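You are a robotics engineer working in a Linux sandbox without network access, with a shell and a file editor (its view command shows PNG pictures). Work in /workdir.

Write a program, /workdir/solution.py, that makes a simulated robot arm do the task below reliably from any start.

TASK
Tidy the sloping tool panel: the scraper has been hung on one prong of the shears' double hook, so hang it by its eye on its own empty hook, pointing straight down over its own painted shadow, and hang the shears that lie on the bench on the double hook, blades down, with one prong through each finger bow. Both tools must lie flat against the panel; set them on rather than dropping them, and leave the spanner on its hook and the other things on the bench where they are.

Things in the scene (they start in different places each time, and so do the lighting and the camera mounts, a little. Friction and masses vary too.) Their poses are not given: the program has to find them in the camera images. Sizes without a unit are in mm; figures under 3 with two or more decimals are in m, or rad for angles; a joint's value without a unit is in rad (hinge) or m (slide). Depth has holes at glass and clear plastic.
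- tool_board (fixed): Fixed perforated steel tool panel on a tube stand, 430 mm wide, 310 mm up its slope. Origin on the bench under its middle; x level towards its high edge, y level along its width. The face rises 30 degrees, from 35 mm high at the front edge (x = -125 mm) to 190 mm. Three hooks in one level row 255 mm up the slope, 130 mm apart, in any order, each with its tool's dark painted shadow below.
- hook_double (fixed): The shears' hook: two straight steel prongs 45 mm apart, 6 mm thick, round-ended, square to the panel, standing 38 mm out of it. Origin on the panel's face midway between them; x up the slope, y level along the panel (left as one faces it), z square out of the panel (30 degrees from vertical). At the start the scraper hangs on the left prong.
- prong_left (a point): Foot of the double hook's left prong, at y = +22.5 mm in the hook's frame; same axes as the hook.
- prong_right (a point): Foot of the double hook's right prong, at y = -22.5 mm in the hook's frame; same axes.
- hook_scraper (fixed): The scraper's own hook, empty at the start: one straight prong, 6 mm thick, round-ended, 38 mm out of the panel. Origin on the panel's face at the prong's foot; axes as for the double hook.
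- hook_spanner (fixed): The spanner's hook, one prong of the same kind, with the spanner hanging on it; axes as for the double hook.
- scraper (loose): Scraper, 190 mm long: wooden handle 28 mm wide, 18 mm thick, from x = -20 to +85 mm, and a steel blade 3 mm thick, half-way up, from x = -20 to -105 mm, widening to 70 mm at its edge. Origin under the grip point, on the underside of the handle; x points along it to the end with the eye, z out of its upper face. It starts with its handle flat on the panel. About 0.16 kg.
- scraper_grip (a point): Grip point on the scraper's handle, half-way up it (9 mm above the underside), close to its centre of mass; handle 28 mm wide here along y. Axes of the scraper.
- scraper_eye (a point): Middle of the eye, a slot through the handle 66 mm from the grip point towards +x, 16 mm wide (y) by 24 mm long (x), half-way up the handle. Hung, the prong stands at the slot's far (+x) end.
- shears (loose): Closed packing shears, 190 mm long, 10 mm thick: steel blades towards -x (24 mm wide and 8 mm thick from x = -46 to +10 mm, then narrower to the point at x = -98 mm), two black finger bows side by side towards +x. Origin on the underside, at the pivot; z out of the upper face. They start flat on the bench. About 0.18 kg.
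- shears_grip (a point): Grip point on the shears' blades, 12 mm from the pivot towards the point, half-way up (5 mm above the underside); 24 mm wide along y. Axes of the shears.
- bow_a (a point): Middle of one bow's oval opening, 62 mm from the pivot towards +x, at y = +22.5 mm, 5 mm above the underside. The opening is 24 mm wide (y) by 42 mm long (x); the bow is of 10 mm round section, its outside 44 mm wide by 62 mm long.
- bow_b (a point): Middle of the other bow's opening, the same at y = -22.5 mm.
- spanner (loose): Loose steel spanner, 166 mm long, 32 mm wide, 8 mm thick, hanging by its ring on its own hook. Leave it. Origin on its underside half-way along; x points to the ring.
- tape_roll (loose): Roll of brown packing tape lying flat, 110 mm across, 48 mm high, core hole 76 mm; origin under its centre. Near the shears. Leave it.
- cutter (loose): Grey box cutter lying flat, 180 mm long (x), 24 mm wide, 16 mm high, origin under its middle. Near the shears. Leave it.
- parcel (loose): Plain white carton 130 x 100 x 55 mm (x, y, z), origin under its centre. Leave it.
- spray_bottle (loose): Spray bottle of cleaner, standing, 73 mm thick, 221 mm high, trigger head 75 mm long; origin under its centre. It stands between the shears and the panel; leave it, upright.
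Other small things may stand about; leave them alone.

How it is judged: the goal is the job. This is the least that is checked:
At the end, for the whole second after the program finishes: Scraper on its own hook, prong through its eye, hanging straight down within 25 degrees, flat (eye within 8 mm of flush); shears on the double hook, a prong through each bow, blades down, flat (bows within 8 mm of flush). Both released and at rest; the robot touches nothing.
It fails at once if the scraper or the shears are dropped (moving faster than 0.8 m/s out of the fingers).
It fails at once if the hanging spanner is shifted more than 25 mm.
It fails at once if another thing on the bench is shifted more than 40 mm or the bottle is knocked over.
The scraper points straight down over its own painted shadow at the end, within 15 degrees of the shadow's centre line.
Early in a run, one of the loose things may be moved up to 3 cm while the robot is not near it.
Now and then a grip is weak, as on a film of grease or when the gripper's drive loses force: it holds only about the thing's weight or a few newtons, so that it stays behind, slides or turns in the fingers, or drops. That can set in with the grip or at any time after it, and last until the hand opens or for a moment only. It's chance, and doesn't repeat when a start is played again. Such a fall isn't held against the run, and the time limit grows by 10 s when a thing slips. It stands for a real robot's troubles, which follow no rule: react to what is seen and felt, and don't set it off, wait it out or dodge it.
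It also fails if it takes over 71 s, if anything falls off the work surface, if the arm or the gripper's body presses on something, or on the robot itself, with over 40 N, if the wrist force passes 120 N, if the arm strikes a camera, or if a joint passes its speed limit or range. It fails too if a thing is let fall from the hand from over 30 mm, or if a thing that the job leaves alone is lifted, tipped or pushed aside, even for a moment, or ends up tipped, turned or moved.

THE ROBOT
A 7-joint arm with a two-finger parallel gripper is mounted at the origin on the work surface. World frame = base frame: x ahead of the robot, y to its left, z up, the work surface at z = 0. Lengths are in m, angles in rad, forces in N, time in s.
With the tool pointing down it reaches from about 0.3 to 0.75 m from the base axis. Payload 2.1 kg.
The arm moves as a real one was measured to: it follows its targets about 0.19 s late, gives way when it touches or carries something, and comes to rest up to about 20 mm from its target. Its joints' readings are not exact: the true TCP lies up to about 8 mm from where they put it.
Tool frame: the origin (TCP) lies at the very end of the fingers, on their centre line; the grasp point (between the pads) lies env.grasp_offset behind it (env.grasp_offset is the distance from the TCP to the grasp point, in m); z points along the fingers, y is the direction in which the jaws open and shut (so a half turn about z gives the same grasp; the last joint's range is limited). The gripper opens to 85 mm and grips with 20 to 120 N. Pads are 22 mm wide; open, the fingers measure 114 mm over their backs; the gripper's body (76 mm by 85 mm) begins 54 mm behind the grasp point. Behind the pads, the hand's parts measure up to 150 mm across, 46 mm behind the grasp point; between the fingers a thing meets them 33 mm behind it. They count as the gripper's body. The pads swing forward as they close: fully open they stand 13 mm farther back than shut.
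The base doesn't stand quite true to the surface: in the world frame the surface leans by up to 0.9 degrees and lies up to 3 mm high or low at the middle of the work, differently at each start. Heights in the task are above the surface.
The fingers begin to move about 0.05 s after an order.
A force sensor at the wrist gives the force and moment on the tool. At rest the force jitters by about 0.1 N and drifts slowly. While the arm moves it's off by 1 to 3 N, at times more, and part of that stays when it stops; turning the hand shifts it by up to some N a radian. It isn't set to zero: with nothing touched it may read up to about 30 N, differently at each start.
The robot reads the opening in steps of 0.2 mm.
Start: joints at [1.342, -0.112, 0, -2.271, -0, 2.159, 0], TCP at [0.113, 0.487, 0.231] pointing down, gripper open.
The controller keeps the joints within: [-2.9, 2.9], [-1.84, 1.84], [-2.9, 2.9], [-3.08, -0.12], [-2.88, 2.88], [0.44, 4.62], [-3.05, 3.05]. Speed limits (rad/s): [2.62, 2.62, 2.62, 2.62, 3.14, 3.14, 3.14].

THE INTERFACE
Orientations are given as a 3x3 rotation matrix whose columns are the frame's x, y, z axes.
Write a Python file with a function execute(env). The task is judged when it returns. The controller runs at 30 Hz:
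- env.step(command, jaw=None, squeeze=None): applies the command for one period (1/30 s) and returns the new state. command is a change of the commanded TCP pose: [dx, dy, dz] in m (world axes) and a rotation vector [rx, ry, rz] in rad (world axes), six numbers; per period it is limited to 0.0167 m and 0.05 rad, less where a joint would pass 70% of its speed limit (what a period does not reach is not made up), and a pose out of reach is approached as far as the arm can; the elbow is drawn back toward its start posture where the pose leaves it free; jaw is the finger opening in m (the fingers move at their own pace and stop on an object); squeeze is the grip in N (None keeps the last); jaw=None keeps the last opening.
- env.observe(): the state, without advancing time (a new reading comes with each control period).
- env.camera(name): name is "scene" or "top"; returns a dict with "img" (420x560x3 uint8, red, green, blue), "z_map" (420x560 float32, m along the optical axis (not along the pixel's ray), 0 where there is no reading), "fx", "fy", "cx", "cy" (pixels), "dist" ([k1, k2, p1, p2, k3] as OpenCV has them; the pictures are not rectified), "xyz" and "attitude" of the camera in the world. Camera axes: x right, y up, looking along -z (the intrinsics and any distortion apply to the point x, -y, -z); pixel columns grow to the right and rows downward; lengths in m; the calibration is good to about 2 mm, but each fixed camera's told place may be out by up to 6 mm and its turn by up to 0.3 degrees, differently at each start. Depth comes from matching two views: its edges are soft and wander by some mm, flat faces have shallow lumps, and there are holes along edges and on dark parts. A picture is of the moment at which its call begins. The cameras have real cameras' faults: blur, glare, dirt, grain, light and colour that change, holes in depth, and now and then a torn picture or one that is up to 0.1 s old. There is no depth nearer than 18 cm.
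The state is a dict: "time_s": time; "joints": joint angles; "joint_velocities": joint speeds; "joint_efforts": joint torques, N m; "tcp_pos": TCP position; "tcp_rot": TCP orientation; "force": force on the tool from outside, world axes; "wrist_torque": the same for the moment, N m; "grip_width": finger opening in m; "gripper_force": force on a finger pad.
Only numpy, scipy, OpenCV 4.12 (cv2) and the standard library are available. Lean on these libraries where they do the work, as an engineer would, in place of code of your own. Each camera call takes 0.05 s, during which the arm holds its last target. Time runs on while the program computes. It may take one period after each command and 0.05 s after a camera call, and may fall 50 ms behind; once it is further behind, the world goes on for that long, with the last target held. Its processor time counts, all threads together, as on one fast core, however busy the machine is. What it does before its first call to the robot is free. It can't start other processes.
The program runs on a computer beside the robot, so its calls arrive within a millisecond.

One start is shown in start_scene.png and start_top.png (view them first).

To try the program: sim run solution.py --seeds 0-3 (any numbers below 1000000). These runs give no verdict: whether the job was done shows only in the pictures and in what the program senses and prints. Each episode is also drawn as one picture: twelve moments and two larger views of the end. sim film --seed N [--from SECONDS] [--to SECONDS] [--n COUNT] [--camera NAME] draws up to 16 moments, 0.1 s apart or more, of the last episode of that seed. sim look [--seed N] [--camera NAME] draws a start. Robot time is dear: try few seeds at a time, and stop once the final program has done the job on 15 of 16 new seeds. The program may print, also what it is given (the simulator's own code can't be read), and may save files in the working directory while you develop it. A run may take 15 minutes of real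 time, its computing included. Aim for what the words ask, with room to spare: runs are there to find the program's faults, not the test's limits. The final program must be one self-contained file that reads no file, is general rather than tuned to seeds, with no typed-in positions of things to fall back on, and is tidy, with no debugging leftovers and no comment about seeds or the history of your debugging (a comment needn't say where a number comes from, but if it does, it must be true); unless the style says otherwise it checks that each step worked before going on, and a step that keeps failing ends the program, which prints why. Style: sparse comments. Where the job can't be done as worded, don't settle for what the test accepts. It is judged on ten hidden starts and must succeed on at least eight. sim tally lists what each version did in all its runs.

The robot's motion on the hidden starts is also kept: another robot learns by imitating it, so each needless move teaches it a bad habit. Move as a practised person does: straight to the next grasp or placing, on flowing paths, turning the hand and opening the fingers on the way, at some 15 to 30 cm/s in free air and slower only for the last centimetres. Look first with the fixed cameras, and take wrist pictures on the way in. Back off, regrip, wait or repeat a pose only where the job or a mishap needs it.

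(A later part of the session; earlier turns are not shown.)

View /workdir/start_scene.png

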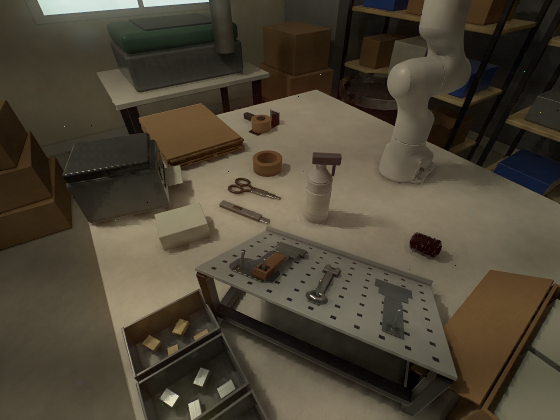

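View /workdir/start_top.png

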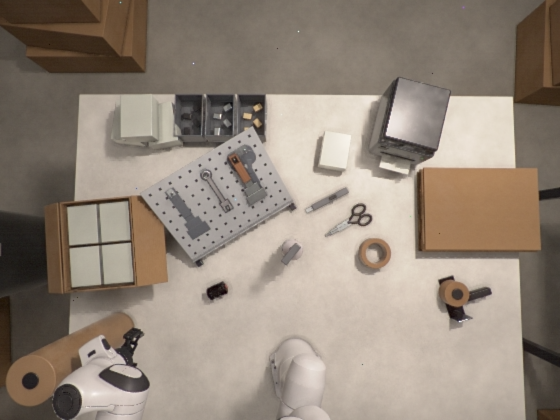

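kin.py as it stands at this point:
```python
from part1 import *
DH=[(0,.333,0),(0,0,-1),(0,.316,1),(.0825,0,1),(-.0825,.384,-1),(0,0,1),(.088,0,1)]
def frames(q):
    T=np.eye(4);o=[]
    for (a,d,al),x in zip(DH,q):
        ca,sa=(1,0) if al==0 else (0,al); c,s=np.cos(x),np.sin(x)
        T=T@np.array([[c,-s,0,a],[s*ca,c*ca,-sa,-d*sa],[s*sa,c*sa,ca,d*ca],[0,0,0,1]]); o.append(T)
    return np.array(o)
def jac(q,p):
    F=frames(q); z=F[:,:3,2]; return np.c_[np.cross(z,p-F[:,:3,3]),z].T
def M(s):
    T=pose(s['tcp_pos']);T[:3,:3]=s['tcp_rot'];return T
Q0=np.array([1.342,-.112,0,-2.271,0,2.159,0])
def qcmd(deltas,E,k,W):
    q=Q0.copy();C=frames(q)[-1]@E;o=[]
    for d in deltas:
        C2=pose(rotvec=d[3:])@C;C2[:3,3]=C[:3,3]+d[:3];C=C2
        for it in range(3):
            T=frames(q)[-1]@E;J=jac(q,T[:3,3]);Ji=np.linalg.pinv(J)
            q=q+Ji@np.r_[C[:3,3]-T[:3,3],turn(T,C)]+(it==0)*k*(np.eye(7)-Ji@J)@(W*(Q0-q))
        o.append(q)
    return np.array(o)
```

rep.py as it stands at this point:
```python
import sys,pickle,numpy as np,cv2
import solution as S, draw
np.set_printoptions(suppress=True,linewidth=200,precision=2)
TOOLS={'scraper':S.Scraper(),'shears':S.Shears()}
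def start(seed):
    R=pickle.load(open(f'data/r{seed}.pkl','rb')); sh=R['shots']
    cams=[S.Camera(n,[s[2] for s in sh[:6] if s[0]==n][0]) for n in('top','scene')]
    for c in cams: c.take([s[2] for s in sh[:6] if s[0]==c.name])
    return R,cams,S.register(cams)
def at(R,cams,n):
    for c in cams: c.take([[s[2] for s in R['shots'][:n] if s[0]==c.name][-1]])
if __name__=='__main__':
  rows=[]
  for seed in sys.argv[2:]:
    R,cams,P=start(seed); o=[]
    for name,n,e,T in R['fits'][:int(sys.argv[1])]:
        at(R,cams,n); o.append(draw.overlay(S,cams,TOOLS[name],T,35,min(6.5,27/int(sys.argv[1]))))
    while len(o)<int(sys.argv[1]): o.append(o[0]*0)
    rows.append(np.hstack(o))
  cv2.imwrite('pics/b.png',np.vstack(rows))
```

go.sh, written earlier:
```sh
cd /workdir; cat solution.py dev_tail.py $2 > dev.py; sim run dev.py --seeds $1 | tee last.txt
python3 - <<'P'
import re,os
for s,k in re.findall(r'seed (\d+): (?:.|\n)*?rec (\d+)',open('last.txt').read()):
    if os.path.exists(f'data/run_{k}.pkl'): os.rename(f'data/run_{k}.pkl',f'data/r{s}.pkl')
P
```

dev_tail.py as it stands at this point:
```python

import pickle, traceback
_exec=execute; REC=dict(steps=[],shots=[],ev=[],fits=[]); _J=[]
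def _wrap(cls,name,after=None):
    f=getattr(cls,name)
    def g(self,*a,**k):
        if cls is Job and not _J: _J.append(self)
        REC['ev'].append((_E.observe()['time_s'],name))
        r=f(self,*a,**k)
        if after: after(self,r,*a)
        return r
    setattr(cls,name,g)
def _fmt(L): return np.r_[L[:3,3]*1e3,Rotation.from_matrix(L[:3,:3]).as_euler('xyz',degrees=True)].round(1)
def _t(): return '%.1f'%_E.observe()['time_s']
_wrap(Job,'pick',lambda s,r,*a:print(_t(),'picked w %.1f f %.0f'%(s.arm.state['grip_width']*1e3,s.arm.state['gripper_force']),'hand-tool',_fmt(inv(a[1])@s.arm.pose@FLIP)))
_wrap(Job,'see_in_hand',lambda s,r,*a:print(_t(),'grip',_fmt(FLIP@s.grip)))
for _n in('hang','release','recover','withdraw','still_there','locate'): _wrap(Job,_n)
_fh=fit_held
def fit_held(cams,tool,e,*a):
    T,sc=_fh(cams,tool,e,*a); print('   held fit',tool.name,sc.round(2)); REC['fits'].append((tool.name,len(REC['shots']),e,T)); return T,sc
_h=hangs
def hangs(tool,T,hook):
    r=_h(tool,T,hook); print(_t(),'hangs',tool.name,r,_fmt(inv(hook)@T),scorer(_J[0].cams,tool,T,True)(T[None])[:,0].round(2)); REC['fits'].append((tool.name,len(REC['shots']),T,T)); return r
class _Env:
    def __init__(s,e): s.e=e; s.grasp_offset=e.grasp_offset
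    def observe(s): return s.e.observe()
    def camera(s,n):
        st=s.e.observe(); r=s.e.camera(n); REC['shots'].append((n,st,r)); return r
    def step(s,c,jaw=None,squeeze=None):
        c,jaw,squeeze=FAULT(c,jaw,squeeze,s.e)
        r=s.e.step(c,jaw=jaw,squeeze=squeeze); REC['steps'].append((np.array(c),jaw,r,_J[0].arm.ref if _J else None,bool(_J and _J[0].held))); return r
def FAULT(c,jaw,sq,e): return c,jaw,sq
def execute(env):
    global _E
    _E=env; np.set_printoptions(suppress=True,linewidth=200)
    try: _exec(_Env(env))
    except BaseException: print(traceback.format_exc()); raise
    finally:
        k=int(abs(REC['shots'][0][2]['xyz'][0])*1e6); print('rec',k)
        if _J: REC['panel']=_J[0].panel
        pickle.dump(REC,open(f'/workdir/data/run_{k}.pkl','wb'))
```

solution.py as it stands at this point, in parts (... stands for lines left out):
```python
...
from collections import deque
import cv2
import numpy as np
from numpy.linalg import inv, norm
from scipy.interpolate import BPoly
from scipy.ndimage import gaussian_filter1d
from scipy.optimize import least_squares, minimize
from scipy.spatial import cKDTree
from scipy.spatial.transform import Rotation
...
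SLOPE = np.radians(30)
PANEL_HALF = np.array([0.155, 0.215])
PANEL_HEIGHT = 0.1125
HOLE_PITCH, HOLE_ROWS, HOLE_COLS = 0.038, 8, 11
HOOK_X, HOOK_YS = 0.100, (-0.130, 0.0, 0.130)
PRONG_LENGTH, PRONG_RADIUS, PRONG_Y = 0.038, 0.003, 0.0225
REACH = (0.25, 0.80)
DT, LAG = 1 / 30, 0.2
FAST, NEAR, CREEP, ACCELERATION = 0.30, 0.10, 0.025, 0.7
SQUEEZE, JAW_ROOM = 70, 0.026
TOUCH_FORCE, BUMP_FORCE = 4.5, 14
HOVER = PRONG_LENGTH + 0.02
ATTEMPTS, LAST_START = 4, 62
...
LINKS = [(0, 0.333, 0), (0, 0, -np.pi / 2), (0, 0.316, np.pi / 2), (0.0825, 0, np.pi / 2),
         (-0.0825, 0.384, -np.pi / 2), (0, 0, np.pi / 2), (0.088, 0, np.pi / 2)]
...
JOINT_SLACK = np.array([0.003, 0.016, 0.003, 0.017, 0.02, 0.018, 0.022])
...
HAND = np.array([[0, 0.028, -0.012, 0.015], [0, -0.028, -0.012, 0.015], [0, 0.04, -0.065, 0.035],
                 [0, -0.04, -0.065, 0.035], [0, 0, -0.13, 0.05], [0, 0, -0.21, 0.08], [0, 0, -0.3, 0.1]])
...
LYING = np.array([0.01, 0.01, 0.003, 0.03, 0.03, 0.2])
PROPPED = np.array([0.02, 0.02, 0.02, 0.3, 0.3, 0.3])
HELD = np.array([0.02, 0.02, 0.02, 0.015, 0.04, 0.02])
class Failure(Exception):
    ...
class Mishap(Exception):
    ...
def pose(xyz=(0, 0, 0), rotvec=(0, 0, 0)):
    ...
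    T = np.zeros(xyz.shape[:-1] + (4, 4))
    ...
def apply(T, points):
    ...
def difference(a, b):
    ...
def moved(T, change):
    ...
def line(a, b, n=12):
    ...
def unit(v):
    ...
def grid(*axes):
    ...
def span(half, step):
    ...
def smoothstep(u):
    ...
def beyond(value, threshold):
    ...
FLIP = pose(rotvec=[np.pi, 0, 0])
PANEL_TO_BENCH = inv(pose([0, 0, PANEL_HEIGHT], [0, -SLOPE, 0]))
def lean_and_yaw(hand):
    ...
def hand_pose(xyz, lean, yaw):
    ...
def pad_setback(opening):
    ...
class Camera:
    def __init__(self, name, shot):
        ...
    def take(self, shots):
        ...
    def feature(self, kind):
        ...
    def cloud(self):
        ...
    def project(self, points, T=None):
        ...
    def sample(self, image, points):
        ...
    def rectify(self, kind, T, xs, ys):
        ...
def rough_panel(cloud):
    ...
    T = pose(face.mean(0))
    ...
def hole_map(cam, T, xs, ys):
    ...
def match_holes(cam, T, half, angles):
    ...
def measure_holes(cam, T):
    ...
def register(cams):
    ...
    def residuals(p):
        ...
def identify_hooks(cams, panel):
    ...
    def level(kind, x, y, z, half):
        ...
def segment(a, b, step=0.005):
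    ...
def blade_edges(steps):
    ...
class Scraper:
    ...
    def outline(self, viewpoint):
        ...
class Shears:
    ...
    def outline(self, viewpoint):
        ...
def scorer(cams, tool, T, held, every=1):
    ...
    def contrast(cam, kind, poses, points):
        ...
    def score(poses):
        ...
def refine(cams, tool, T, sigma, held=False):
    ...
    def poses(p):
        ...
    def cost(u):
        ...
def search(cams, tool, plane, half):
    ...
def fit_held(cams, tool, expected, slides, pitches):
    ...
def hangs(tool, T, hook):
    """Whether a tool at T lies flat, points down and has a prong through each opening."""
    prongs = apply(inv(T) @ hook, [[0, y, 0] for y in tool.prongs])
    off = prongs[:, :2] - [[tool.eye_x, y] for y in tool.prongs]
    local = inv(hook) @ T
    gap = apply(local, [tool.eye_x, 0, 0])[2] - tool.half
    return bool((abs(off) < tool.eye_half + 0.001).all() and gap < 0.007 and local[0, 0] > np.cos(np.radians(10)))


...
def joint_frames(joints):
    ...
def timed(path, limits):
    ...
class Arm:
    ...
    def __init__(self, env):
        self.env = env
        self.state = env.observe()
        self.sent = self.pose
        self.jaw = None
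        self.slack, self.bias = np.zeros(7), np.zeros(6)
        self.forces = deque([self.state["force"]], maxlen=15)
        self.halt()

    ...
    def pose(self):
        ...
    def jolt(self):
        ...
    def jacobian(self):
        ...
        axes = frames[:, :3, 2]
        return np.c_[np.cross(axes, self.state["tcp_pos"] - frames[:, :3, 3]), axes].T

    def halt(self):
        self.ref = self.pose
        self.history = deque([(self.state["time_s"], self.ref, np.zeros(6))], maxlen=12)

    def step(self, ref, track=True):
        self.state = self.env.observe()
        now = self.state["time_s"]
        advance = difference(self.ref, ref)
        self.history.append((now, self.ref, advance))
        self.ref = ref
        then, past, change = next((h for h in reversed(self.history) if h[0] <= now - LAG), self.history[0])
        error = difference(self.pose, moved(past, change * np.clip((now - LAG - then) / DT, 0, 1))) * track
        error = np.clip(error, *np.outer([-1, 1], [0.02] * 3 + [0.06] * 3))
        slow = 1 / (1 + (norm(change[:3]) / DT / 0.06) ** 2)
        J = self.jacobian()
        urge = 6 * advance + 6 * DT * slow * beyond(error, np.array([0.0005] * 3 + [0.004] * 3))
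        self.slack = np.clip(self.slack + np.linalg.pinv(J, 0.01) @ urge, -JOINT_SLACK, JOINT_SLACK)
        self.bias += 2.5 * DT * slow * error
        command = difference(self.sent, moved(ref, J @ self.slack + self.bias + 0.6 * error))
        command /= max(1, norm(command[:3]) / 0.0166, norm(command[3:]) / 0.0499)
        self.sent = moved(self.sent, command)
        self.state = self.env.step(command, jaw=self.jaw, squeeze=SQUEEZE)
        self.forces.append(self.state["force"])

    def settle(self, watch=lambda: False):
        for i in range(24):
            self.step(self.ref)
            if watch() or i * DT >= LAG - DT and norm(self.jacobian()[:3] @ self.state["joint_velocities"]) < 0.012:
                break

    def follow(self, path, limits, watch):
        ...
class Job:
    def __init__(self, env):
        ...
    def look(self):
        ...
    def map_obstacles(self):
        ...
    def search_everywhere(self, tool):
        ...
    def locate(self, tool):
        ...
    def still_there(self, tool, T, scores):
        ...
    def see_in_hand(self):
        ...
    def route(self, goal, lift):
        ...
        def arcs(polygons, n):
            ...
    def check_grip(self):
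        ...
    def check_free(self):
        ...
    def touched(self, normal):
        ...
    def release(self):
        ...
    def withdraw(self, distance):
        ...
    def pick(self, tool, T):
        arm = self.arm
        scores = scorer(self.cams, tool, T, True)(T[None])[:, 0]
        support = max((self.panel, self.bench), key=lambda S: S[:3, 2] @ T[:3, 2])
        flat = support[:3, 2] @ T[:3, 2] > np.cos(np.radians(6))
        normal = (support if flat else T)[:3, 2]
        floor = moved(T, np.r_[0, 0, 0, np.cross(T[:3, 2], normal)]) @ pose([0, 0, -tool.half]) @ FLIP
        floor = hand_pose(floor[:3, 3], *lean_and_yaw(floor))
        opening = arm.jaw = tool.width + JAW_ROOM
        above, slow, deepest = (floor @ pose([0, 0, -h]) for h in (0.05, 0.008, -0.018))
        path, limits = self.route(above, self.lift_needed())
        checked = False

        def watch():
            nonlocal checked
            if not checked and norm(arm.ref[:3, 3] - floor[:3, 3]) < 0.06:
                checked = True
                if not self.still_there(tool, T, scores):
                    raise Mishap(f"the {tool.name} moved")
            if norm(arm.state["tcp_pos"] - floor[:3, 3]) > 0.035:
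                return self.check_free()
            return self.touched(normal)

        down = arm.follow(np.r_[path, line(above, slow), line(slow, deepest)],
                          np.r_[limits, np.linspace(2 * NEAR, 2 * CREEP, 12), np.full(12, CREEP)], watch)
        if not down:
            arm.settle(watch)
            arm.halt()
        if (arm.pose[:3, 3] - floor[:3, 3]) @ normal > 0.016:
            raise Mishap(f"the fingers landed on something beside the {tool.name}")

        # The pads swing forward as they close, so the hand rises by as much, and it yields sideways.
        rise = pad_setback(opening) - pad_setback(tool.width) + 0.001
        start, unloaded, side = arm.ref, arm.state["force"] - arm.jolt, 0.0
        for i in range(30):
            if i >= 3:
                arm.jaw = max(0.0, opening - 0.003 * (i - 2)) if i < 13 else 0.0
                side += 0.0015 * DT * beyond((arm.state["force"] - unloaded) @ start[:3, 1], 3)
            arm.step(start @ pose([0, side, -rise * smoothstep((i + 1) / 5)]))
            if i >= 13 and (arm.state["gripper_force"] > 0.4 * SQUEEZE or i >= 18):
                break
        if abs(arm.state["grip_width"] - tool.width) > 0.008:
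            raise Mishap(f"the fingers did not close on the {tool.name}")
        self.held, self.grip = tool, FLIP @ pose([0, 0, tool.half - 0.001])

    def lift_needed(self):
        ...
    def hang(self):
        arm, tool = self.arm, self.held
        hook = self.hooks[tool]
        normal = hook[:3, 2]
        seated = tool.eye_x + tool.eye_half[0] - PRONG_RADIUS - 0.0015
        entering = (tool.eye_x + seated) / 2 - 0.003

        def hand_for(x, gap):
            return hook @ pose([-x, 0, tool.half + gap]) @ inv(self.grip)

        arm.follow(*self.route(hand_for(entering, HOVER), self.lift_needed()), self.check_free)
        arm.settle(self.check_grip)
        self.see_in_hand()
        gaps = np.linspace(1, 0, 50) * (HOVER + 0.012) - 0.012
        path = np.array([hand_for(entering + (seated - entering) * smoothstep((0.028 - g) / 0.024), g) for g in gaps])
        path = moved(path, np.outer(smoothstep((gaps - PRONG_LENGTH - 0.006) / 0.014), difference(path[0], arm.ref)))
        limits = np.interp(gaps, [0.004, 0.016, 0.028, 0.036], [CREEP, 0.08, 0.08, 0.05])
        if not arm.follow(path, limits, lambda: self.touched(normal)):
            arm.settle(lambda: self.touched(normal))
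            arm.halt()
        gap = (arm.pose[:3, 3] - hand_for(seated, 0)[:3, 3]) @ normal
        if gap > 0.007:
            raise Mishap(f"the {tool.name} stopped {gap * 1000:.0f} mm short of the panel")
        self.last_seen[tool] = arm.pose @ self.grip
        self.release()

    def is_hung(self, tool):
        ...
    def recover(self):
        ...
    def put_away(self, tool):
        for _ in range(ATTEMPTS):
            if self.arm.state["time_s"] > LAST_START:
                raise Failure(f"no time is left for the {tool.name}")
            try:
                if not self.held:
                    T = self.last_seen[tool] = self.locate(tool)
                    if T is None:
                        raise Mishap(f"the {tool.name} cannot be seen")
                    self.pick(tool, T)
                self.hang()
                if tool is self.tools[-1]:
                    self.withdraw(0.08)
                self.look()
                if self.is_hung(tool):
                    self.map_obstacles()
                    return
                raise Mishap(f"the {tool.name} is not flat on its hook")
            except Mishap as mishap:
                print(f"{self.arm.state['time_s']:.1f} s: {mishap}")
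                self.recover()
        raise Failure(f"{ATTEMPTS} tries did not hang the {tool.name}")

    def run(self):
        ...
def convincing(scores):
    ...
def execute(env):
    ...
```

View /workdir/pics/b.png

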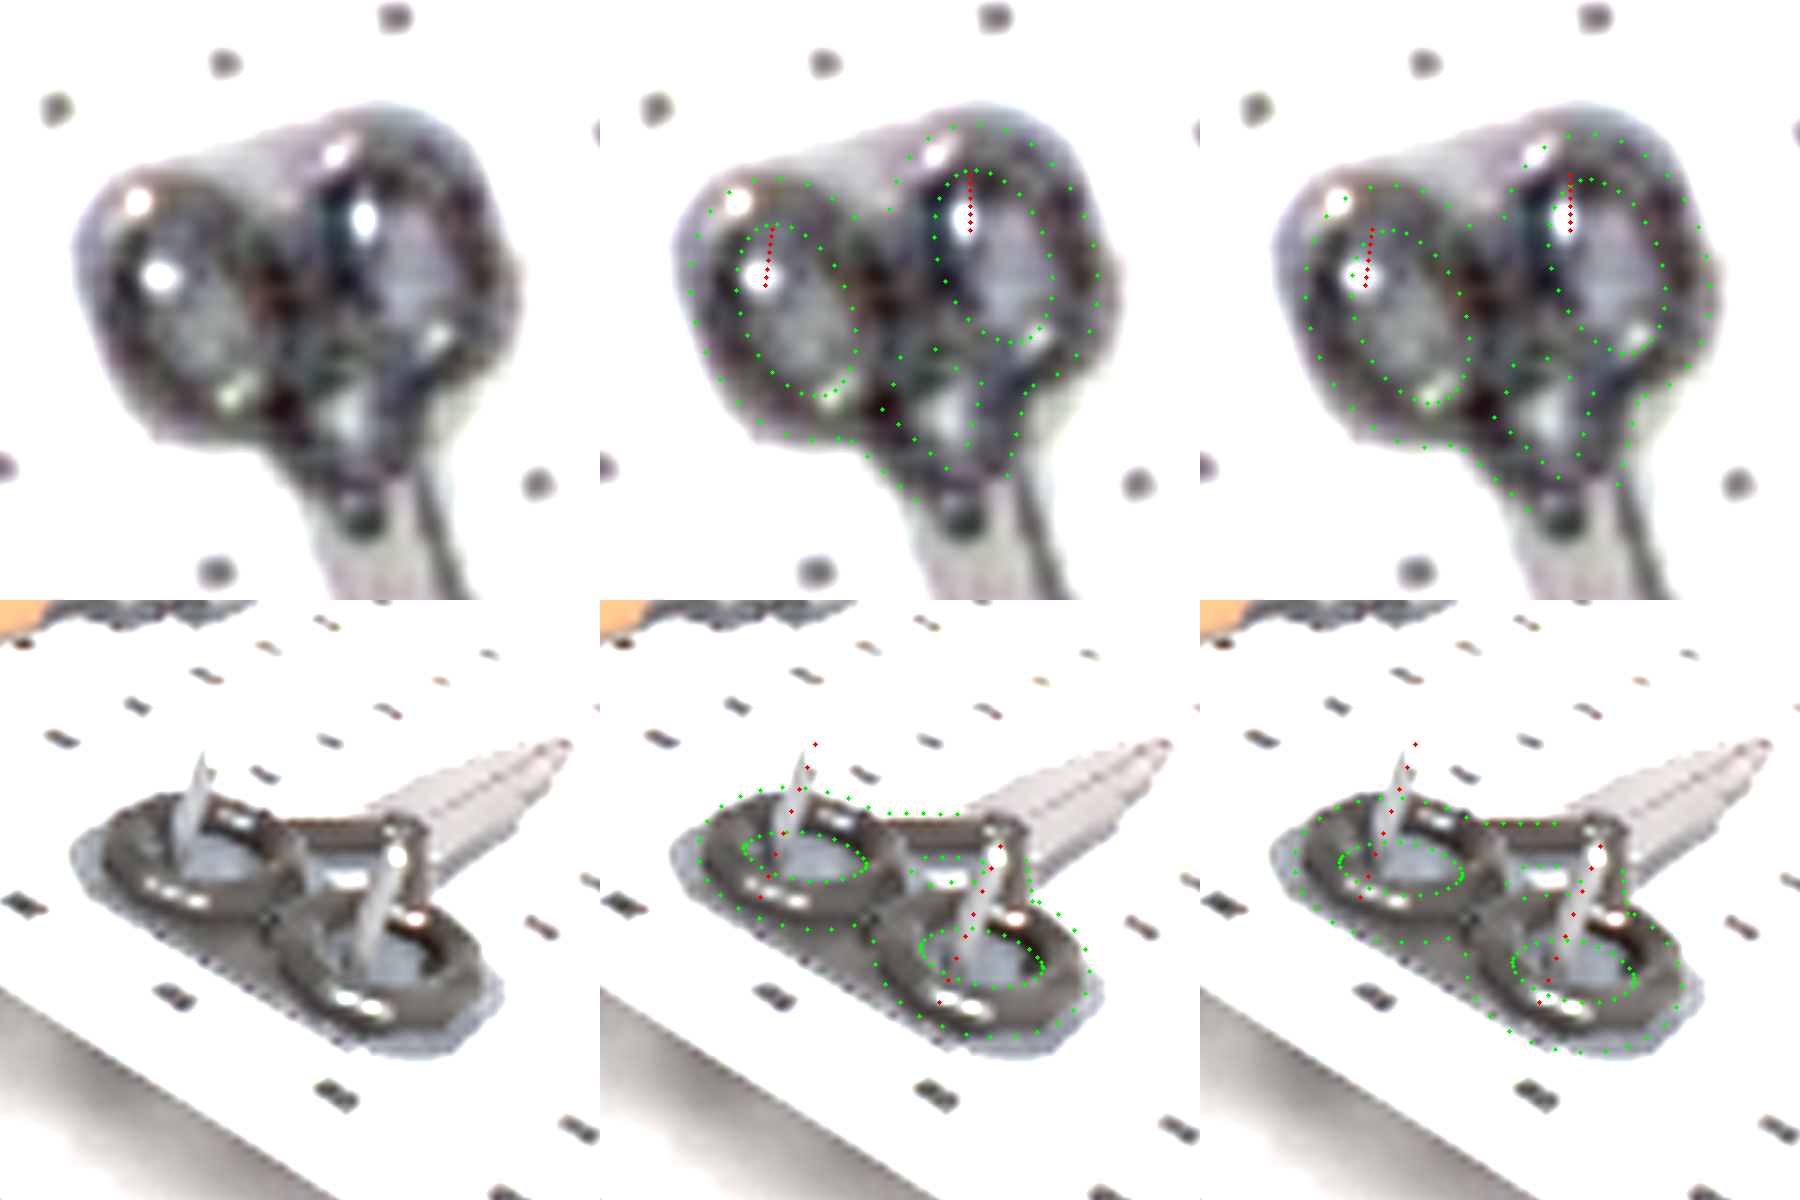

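```bash
cd /workdir; cat > sur.py <<'E'
import numpy as np,pickle
import solution as S
from scipy.optimize import least_squares
from kin import frames,jac,Q0,qcmd
E=S.pose([0,0,.2804]); W=np.array([0,0,1,0,1,0,0]); 
def dyn(q,v,qc,par,h):
    m,c,d,b=par
    f=qc+b-q
    vn=(m*v+h*f); vn=np.sign(vn)*np.maximum(abs(vn)-h*d,0)/(m+h*c)
    return q+h*vn,vn
if __name__=='__main__':
    np.set_printoptions(suppress=True,linewidth=200,precision=4)
    P,log,sh=pickle.load(open('data/probe.pkl','rb'))
    raw=[log[0][0]]+[T for T,s in log]; A=[(S.difference(a,b),s) for a,b,(T,s) in zip(raw,raw[1:],log) if s['time_s']<11.4]
    R=pickle.load(open('data/r2.pkl','rb')); B=[(s[0],s[2]) for s in R['steps'] if s[2]['time_s']<21]
    sets=[]
    for X in(A,B):
        qc=qcmd([x[0] for x in X],E,.02,W); q=np.array([x[1]['joints'] for x in X]); t=np.array([x[1]['time_s'] for x in X])
        Js=np.array([jac(x[1]['joints'],x[1]['tcp_pos']) for x in X]); Pn=np.array([np.linalg.pinv(J)@J for J in Js])
        sets.append((qc,q,t,Js,Pn))
    def unpack(x): return np.array([np.exp(x[:7]),np.exp(x[7:14]),np.exp(x[14:21]),x[21:28]*np.array([0,1,0,1,0,0,0])]),x[28]
    def res(x):
        par,dl=unpack(x);o=[]
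        for qc,q,t,Js,Pn in sets:
            h=1/120; tt=np.arange(t[0],t[-1]+h,h); tk=np.c_[t-1/30+1e-4,t].ravel(); 
            U=np.array([np.interp(tt-dl,tk,np.c_[np.r_[qc[0,j],qc[:-1,j]],qc[:,j]].ravel()) for j in range(7)]).T
            a=q[0].copy();v=a*0;Q=[]
            for u in U: Q.append(a); a,v=dyn(a,v,u,par,h)
            Q=np.array(Q); Q=np.array([np.interp(t,tt,Q[:,j]) for j in range(7)]).T
            e=np.einsum('nij,nj->ni',Js,Q-q)*[1,1,1,.25,.25,.25]; o.append(e.ravel()*1e3)
        return np.r_[np.concatenate(o),(x-x0)[:21]*3]
    x0=np.r_[np.log([.012,.016,.012,.016,.002,.002,.002]),np.log([.16,.18,.16,.19,.14,.14,.15]),np.log([.004,.018,.004,.018,.023,.02,.026]),0,.008,0,0,0,0,0,.03]
    r=least_squares(res,x0,loss='soft_l1',diff_step=1e-2,max_nfev=12); par,dl=unpack(r.x); print(par,dl,np.median(abs(r.fun)),np.std(r.fun)); pickle.dump((par,dl),open('data/par.pkl','wb'))
E
OPENBLAS_NUM_THREADS=1 python3 sur.py
cat > t10.py <<'E'
from rep import *
R,cams,P=start(2); own,dbl=S.identify_hooks(cams,P); tool=TOOLS['shears']
orig=S.Camera.feature
for mode in('base','open3','cross','clip','openclip'):
  def feat(self,kind):
    f=orig(self,kind)
    if kind!='dark': return f
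    if 'x' not in self.maps:
        g=(self.img*self.balance).mean(2)
        if 'open' in mode: g=cv2.morphologyEx(g,cv2.MORPH_OPEN,np.ones((3,3)))
        if mode=='cross': g=cv2.morphologyEx(g,cv2.MORPH_OPEN,cv2.getStructuringElement(cv2.MORPH_CROSS,(3,3)))
        if 'clip' in mode: g=np.minimum(g,.6)
        self.maps['x']=-np.log(cv2.GaussianBlur(g,(0,0),.7)+.1)
    return self.maps['x']
  S.Camera.feature=feat
  print(mode)
  for name,n,e,T in R['fits'][2:7]:
    at(R,cams,n); X,sc=S.refine(cams,tool,T,S.HELD,True); L=np.linalg.inv(dbl)@X; print('  ',S.apply(L,[.074,0,0])*1e3,sc)
E
python3 t10.py
```

```text
[[ 0.0106  0.0119  0.0109  0.0169  0.002   0.0022  0.0021]
 [ 0.1283  0.1866  0.1337  0.1851  0.1207  0.1603  0.1359]
 [ 0.0036  0.0144  0.0039  0.0159  0.0188  0.0163  0.0215]
 [ 0.      0.0147 -0.     -0.0021  0.      0.      0.    ]] 0.0381241232304186 1.0070485914227498 2.413163793765055
base
   [-15.7    1.97  54.86] [0.49 0.67]
   [-23.04  -1.74  -1.29] [0.51 0.54]
   [-9.15  3.68 54.56] [0.49 0.68]
   [-24.47  -1.38  -1.99] [0.51 0.52]
   [-8.79  5.53 55.29] [0.5  0.69]
open3
   [-14.5    1.98  55.32] [0.45 0.68]
   [-23.3   -1.94  -1.15] [0.47 0.53]
   [-8.8   3.69 54.91] [0.47 0.74]
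   [-24.23  -2.01  -1.21] [0.45 0.52]
   [-8.42  5.46 55.4 ] [0.48 0.74]
cross
   [-15.06   2.01  54.99] [0.47 0.69]
   [-22.9   -1.92  -0.69] [0.49 0.53]
   [-9.15  3.61 54.76] [0.47 0.73]
   [-24.11  -1.89  -1.27] [0.48 0.51]
   [-8.67  5.44 55.29] [0.48 0.74]
clip
   [-15.48   1.92  54.75] [0.43 0.53]
   [-22.78  -1.99  -0.63] [0.47 0.46]
   [-9.21  3.56 54.56] [0.44 0.56]
   [-24.15  -1.75  -1.22] [0.46 0.45]
   [-8.76  5.49 55.3 ] [0.44 0.53]
openclip
   [-14.56   1.74  55.29] [0.41 0.57]
   [-22.95  -2.14  -0.38] [0.44 0.46]
   [-8.94  3.48 54.84] [0.43 0.62]
   [-24.02  -2.11  -0.84] [0.41 0.46]
   [-8.61  5.29 55.27] [0.43 0.6 ]
```

```bash
cd /workdir; python3 - <<'E'
s=open('solution.py').read()
a=s.index("    def step(self, ref, track=True):"); b=s.index("    def settle(")
s=s[:a]+'''    def step(self, ref, track=True):
        self.state = self.env.observe()
        now = self.state["time_s"]
        advance = difference(self.ref, ref)
        self.history.append((now, self.ref, advance))
        self.ref = ref
        then, past, change = next((h for h in reversed(self.history) if h[0] <= now - G[0]), self.history[0])
        error = difference(self.pose, moved(past, change * np.clip((now - G[0] - then) / DT, 0, 1))) * track
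        error = np.clip(error, *np.outer([-1, 1], [0.02] * 3 + [0.06] * 3))
        slow = 1 / (1 + (norm(change[:3]) / DT / G[1]) ** 2)
        J = self.jacobian()
        urge = G[2] * advance + G[3] * DT * slow * beyond(error, np.array([0.0005] * 3 + [0.004] * 3))
        self.slack = np.clip(self.slack + np.linalg.pinv(J, 0.01) @ urge, -JOINT_SLACK*G[7], JOINT_SLACK*G[7])
        self.bias += G[4] * DT * slow * error
        self.rate += 0.5 * ((change / DT - J @ self.state["joint_velocities"]) * track - self.rate)
        command = difference(self.sent, moved(ref, J @ self.slack + self.bias + G[5] * error + G[6] * self.rate))
        command /= max(1, norm(command[:3]) / 0.0166, norm(command[3:]) / 0.0499)
        self.sent = moved(self.sent, command)
        self.state = self.env.step(command, jaw=self.jaw, squeeze=SQUEEZE)
        self.forces.append(self.state["force"])

'''+s[b:]
s=s.replace("self.slack, self.bias = np.zeros(7), np.zeros(6)","self.slack, self.bias, self.rate = np.zeros(7), np.zeros(6), np.zeros(6)")
open('tune_sol.py','w').write(s)
E
cat > tune.py <<'E'
import numpy as np,pickle,sys
import tune_sol as S
from sur import dyn,E,W,frames,jac,Q0
from multiprocessing import Pool
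par0,dl=pickle.load(open('data/par.pkl','rb')); P=pickle.load(open('data/r2.pkl','rb'))['panel']
class Env:
    def __init__(s,fs):
        s.par=par0.copy(); s.par[2]*=fs; s.par[3,1]=.012; s.q=Q0.copy(); s.q[1]+=.0066; s.v=np.zeros(7); s.qc=Q0.copy(); s.C=frames(Q0)[-1]@E; s.t=0; s.U=[Q0]*5; s.log=[]; s.rng=np.random.default_rng(0); s.upd()
    def upd(s):
        T=frames(s.q)[-1]@E; s.s=dict(time_s=s.t,joints=s.q,joint_velocities=s.v+s.rng.normal(0,.0015,7),tcp_pos=T[:3,3],tcp_rot=T[:3,:3],force=np.zeros(3))
    def observe(s): return s.s
    def step(s,c,jaw=None,squeeze=None):
        s.C=S.moved(s.C,c); q=s.qc
        T=frames(q)[-1]@E;J=jac(q,T[:3,3]);Ji=np.linalg.pinv(J); qn=q+Ji@S.difference(T,s.C)+.02*(np.eye(7)-Ji@J)@(W*(Q0-q))
        for k in range(4): s.U.append(q+(qn-q)*(k+1)/4); s.q,s.v=dyn(s.q,s.v,s.U[-6],s.par,1/120)
        s.qc=qn; s.t+=1/30; s.upd(); s.log.append((s.s['tcp_pos'],s.arm.ref[:3,3],c)); return s.s
def run(G,fs):
    S.G=G; e=Env(fs); a=e.arm=S.Arm(e); H=lambda x,y,z:P@S.pose([x,y,z])@S.FLIP; no=lambda:False; marks=[]
    def arc(A,B,h):
        p=S.line(A,B,60); u=np.linspace(0,1,60); w=S.smoothstep(u); p[:,:3,3]=A[:3,3]+np.outer(w,B[:3,3]-A[:3,3])+np.outer(4*u*(1-u)*h,P[:3,2]); return p
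    def hold(n):
        for i in range(n): a.step(a.ref)
    def down(y,x0):
        i=len(e.log); g=np.linspace(.058,0,40); a.follow(np.array([H(x0+(.03-x0)*S.smoothstep((.058-z)/.014)-.006*S.smoothstep((.028-z)/.024),y,z) for z in g]),np.interp(g,[.004,.016,.028,.036],[.025,.08,.08,.05]),no); hold(6); marks.append((i+8,len(e.log)))
    a.follow(arc(a.ref,H(.03,.02,.058),.06),.3,no); down(.02,.03)
    for y,x0 in((-.13,.034),(.13,.022)):
        A=a.ref; B=A@S.pose([0,0,-.05]); i=len(e.log); a.follow(np.r_[S.line(A,B),arc(B,H(x0,y,.058),.025)],np.r_[[.15]*12,[.3]*60],no); marks.append((i+6,i+18)); hold(8); i=len(e.log); hold(5); marks.append((i,i+5)); down(y,x0)
    p,r,c=(np.array(x) for x in zip(*e.log)); err=(p[6:]-r[:-6])@P[:3,:3]*1e3; err=np.r_[np.zeros((6,3)),err]
    slow=np.vstack([err[i:j] for i,j in marks]); v=np.linalg.norm(np.diff(p,axis=0),axis=1)*30
    vs=np.mean([v[i:j].mean() for i,j in marks[2::3]])
    return np.sqrt((slow**2).mean(0)),np.sqrt((err**2).mean()),vs*1e3,np.abs(np.diff(c[:,:3],axis=0)).mean()*1e3,err
def cost(G):
    o=[run(G,fs) for fs in(.75,1.25)]
    return np.mean([r[0]@[1,1,.5]+.3*r[1]+.05*r[2]+2*r[3] for r in o]),o
def c1(G): return cost(G)[0]
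if __name__=='__main__':
    np.set_printoptions(suppress=True,linewidth=200,precision=3)
    def show(G): c,o=cost(G); print(np.array(G),round(c,2),[(r[0],round(r[1],1),round(r[2],1),round(r[3],2)) for r in o],flush=True)
    show([.2,.06,6,6,2.5,.6,0,1]); show([.2,.06,6,0,1.5,.3,0,1])
    mu=np.log([.2,.06,6,2,1.5,.5,.05,.95]); sd=np.array([.06,.6,.6,.8,.6,.6,.6,.12]); rng=np.random.default_rng(0)
    with Pool(4) as pool:
        for it in range(7):
            X=mu+sd*rng.normal(size=(40,8)); c=np.array(pool.map(c1,np.exp(X))); el=X[np.argsort(c)[:9]]; mu=el.mean(0); sd=.6*sd+.4*el.std(0); show(np.exp(mu))
E
time OPENBLAS_NUM_THREADS=1 python3 tune.py
```

```text
[0.2  0.06 6.   6.   2.5  0.6  0.   1.  ] 7.15 [(array([2.135, 1.32 , 1.16 ]), np.float64(2.7), np.float64(12.5), np.float64(0.51)), (array([3.158, 1.66 , 1.014]), np.float64(2.9), np.float64(11.6), np.float64(0.52))]
[0.2  0.06 6.   0.   1.5  0.3  0.   1.  ] 7.89 [(array([2.892, 1.54 , 1.157]), np.float64(3.3), np.float64(5.9), np.float64(0.45)), (array([3.635, 2.043, 1.205]), np.float64(3.4), np.float64(7.9), np.float64(0.45))]
[0.2   0.063 3.77  4.142 1.027 0.68  0.045 1.009] 5.83 [(array([1.963, 1.1  , 1.031]), np.float64(2.7), np.float64(5.0), np.float64(0.46)), (array([2.376, 1.253, 0.91 ]), np.float64(2.6), np.float64(6.6), np.float64(0.46))]
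[0.199 0.071 3.404 4.946 0.813 0.953 0.062 0.975] 5.43 [(array([1.705, 0.929, 0.997]), np.float64(2.3), np.float64(6.0), np.float64(0.49)), (array([2.215, 1.089, 0.858]), np.float64(2.3), np.float64(7.1), np.float64(0.49))]
[0.2   0.07  3.09  3.405 0.814 1.025 0.07  0.984] 5.64 [(array([1.765, 0.919, 1.089]), np.float64(2.3), np.float64(6.8), np.float64(0.52)), (array([2.296, 1.044, 0.971]), np.float64(2.3), np.float64(8.6), np.float64(0.52))]
[0.2   0.081 3.275 5.652 0.91  0.957 0.075 0.986] 5.29 [(array([1.632, 0.938, 0.952]), np.float64(2.3), np.float64(5.5), np.float64(0.5)), (array([2.076, 1.088, 0.809]), np.float64(2.2), np.float64(6.6), np.float64(0.51))]
[0.198 0.11  3.475 6.912 1.165 0.911 0.098 0.97 ] 5.14 [(array([1.503, 0.922, 0.83 ]), np.float64(2.2), np.float64(5.2), np.float64(0.54)), (array([1.908, 1.141, 0.715]), np.float64(2.2), np.float64(6.1), np.float64(0.54))]
[0.191 0.103 3.139 7.326 1.336 0.872 0.097 0.941] 5.23 [(array([1.505, 0.909, 0.844]), np.float64(2.4), np.float64(5.4), np.float64(0.51)), (array([1.991, 1.17 , 0.728]), np.float64(2.4), np.float64(6.4), np.float64(0.53))]
[ 0.191  0.103  2.481 13.115  1.433  0.843  0.108  0.96 ] 5.03 [(array([1.359, 0.881, 0.85 ]), np.float64(2.4), np.float64(6.7), np.float64(0.53)), (array([1.792, 1.104, 0.689]), np.float64(2.3), np.float64(5.6), np.float64(0.53))]

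real	0m32.838s
user	1m41.636s
sys	0m0.163s
```

```bash
cd /workdir; python3 - <<'E'
s=open('tune_sol.py').read()
for k,v in {'G[0]':'LAG','G[1]':'0.09','G[2]':'3.3','G[3]':'6','G[4]':'1.1','G[5]':'0.85','G[6]':'0.08','*G[7]':''}.items(): s=s.replace(k,v)
s=s.replace("tool.eye_half + 0.001","tool.eye_half + 0.005")
s=s.replace("if gap > 0.007:","if gap > 0.010:")
s=s.replace("for i in range(24):\n            self.step(self.ref)","for i in range(15):\n            self.step(self.ref)").replace("< 0.012:\n                break","< 0.015:\n                break")
s=s.replace("pad_setback(tool.width) + 0.001","pad_setback(tool.width) + 0.0015")
s=s.replace("""                    self.pick(tool, T)
""","""                    if hangs(tool, T, self.hooks[tool]):
                        return
                    self.pick(tool, T)
""")
open('solution.py','w').write(s)
s=open('dev_tail.py').read()
s=s.replace("r=_h(tool,T,hook); print","r=_h(tool,T,hook)\n    if np.linalg.norm(T[:3,3]-hook[:3,3])>.11: return r\n    print")
open('dev_tail.py','w').write(s)
E
bash go.sh 0,1,3,7; python3 plot.py 7
```

View /workdir/pics/plot.png

```text
seed 0: ran (23.34 s, 0.59 s of it while the program computed)
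  peaks (forces smoothed over 0.04 s; joint_speed as a share of its limit): {'wrist_N': 13.08, 'joint_speed': 0.52}
  printed:
    4.3 picked w 26.6 f 62 hand-tool [-0.9 -1.4 -7.3  0.6  1.7 -0.8]
       held fit scraper [0.22 0.6 ]
    6.7 grip [ 0.4  3.   5.9  0.2 -0.3  0.1]
    8.5 hangs scraper True [-77.1  -1.8   9.4   0.6  -0.1   1.5] [0.21 0.59]
    12.1 picked w 22.2 f 32 hand-tool [ 7.1 -1.   4.6 -0.1 -0.6  0.5]
    12.6 s: the shears slipped out of the fingers
    15.4 picked w 22.2 f 44 hand-tool [ 3.8 -5.4  0.8 -0.4  0.3  0. ]
       held fit shears [0.42 0.8 ]
    19.1 grip [-8.2  4.7  0.1  0.1  1.   0.4]
    22.0 hangs shears True [-95.9  -1.2   0.9  -0.2   1.2  -0.1] [0.44 0.64]
    Both tools hang on their hooks.
    rec 455351
seed 1: stopped at 12.61 s: the program stopped with an error, or used up its computing time (12.61 s, 0.57 s of it while the program computed)
  peaks (forces smoothed over 0.04 s; joint_speed as a share of its limit): {'wrist_N': 13.06, 'joint_speed': 0.52}
  printed:
    Traceback (most recent call last):
      File "/workdir/dev.py", line 829, in put_away
        self.hang()
        ~~~~~~~~~^^
      File "/workdir/dev.py", line 865, in g
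        r=f(self,*a,**k)
      File "/workdir/dev.py", line 786, in hang
        arm.follow(*self.route(hand_for(entering, HOVER), self.lift_needed()), self.check_free)
        ~~~~~~~~~~^^^^^^^^^^^^^^^^^^^^^^^^^^^^^^^^^^^^^^^^^^^^^^^^^^^^^^^^^^^^^^^^^^^^^^^^^^^^^
      File "/workdir/dev.py", line 580, in follow
        if watch():
           ~~~~~^^
      File "/workdir/dev.py", line 700, in check_free
        raise Mishap("something is in the way")
    program.Mishap: something is in the way
    
    During handling of the above exception, another exception occurred:
    
    Traceback (most recent call last):
      File "/workdir/dev.py", line 894, in execute
        try: _exec(_Env(env))
             ~~~~~^^^^^^^^^^^
      File "/workdir/dev.py", line 853, in execute
        Job(env).run()
        ~~~~~~~~~~~~^^
      File "/workdir/dev.py", line 844, in run
        self.put_away(tool)
        ~~~~~~~~~~~~~^^^^^^
      File "/workdir/dev.py", line 839, in put_away
        self.recover()
        ~~~~~~~~~~~~^^
      File "/workdir/dev.py", line 865, in g
        r=f(self,*a,**k)
      File "/workdir/dev.py", line 814, in recover
        self.withdraw(max(self.lift_needed(), 0.02))
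        ~~~~~~~~~~~~~^^^^^^^^^^^^^^^^^^^^^^^^^^^^^^^
      File "/workdir/dev.py", line 865, in g
        r=f(self,*a,**k)
      File "/workdir/dev.py", line 719, in withdraw
        self.arm.follow(line(self.arm.ref, self.arm.ref @ pose([0, 0, -distance]), 30), FAST, self.check_grip)
        ~~~~~~~~~~~~~~~^^^^^^^^^^^^^^^^^^^^^^^^^^^^^^^^^^^^^^^^^^^^^^^^^^^^^^^^^^^^^^^^^^^^^^^^^^^^^^^^^^^^^^^
      File "/workdir/dev.py", line 580, in follow
        if watch():
           ~~~~~^^
      File "/workdir/dev.py", line 695, in check_grip
        raise Mishap(f"the {tool.name} slipped out of the fingers")
    program.Mishap: the shears slipped out of the fingers
    4.3 picked w 26.6 f 62 hand-tool [-1.7 -1.7 -4.9 -0.5  1.9 -0. ]
       held fit scraper [0.35 0.54]
    5.9 grip [-0.4  5.5  6.2 -0.  -0.4 -0.3]
    7.7 hangs scraper True [-77.3  -1.1   9.4   0.2  -0.5  -0.6] [0.33 0.47]
    12.2 picked w 19.7 f 56 hand-tool [ 3.4 -5.1  9.8 -0.7 -0.1  0.5]
    12.5 s: something is in the way
    Traceback (most recent call last):
      File "/workdir/dev.py", line 829, in put_away
        self.hang()
        ~~~~~~~~~^^
      File "/workdir/dev.py", line 865, in g
        r=f(self,*a,**k)
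      File "/workdir/dev.py", line 786, in hang
        arm.follow(*self.route(hand_for(entering, HOVER), self.lift_needed()), self.check_free)
        ~~~~~~~~~~^^^^^^^^^^^^^^^^^^^^^^^^^^^^^^^^^^^^^^^^^^^^^^^^^^^^^^^^^^^^^^^^^^^^^^^^^^^^^
      File "/workdir/dev.py", line 580, in follow
        if watch():
           ~~~~~^^
      File "/workdir/dev.py", line 700, in check_free
        raise Mishap("something is in the way")
    program.Mishap: something is in the way
    
    During handling of the above exception, another exception occurred:
    
    Traceback (most recent call last):
      File "/workdir/dev.py", line 894, in execute
        try: _exec(_Env(env))
             ~~~~~^^^^^^^^^^^
      File "/workdir/dev.py", line 853, in execute
        Job(env).run()
        ~~~~~~~~~~~~^^
      File "/workdir/dev.py", line 844, in run
        self.put_away(tool)
        ~~~~~~~~~~~~~^^^^^^
      File "/workdir/dev.py", line 839, in put_away
        self.recover()
        ~~~~~~~~~~~~^^
      File "/workdir/dev.py", line 865, in g
        r=f(self,*a,**k)
      File "/workdir/dev.py", line 814, in recover
        self.withdraw(max(self.lift_needed(), 0.02))
        ~~~~~~~~~~~~~^^^^^^^^^^^^^^^^^^^^^^^^^^^^^^^
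      File "/workdir/dev.py", line 865, in g
        r=f(self,*a,**k)
      File "/workdir/dev.py", line 719, in withdraw
        self.arm.follow(line(self.arm.ref, self.arm.ref @ pose([0, 0, -distance]), 30), FAST, self.check_grip)
        ~~~~~~~~~~~~~~~^^^^^^^^^^^^^^^^^^^^^^^^^^^^^^^^^^^^^^^^^^^^^^^^^^^^^^^^^^^^^^^^^^^^^^^^^^^^^^^^^^^^^^^
      File "/workdir/dev.py", line 580, in follow
        if watch():
           ~~~~~^^
      File "/workdir/dev.py", line 695, in check_grip
        raise Mishap(f"the {tool.name} slipped out of the fingers")
    program.Mishap: the shears slipped out of the fingers
    
    rec 453382
seed 3: ran (23.07 s, 0.59 s of it while the program computed)
  peaks (forces smoothed over 0.04 s; joint_speed as a share of its limit): {'wrist_N': 19.51, 'joint_speed': 0.69}
  printed:
    4.5 s: the fingers did not close on the scraper
    7.4 picked w 27.3 f 70 hand-tool [-5.8  6.8 -6.2  2.5  2.   0.3]
       held fit scraper [0.34 0.65]
    9.7 grip [ 8.2 -1.7 12.   0.3  1.  -1.5]
    11.4 hangs scraper True [-72.7   2.7  11.5   0.2  -0.   -4.6] [0.35 0.67]
    15.9 picked w 22.2 f 29 hand-tool [ 6.3 -3.7  4.1 -0.9  0.5  0.7]
       held fit shears [0.41 0.71]
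    18.8 grip [-11.3   2.5  -5.    0.2   0.5   0.5]
    21.8 hangs shears True [-96.7  -1.5   1.4  -0.5   0.4   0.4] [0.45 0.54]
    Both tools hang on their hooks.
    rec 442917
seed 7: ran (20.08 s, 0.58 s of it while the program computed)
  peaks (forces smoothed over 0.04 s; joint_speed as a share of its limit): {'wrist_N': 11.6, 'joint_speed': 0.4}
  printed:
    4.2 picked w 26.6 f 62 hand-tool [-2.1 -0.4 -7.1 -2.3  1.4 -1.1]
       held fit scraper [0.37 0.66]
    6.3 grip [ 0.8  1.7  6.9  0.  -0.7 -0.3]
    8.1 hangs scraper True [-75.7  -0.1   8.4  -0.7  -0.8  -0.6] [0.38 0.62]
    12.2 picked w 22.2 f 33 hand-tool [0.8 6.5 5.7 0.9 0.3 0.4]
       held fit shears [0.39 0.73]
    15.9 grip [-4.7  2.2 -2.6 -0.3  1.1 -1.6]
    18.8 hangs shears True [-94.8   0.1   1.4  -0.9  -0.4   1.7] [0.51 0.46]
    Both tools hang on their hooks.
    rec 425460
seed 0 drawn, picture: /workdir/pics/film_14_0.png
seed 1 drawn, picture: /workdir/pics/film_14_1.png
seed 3 drawn, picture: /workdir/pics/film_14_3.png
seed 7 drawn, picture: /workdir/pics/film_14_7.png
4 run
```

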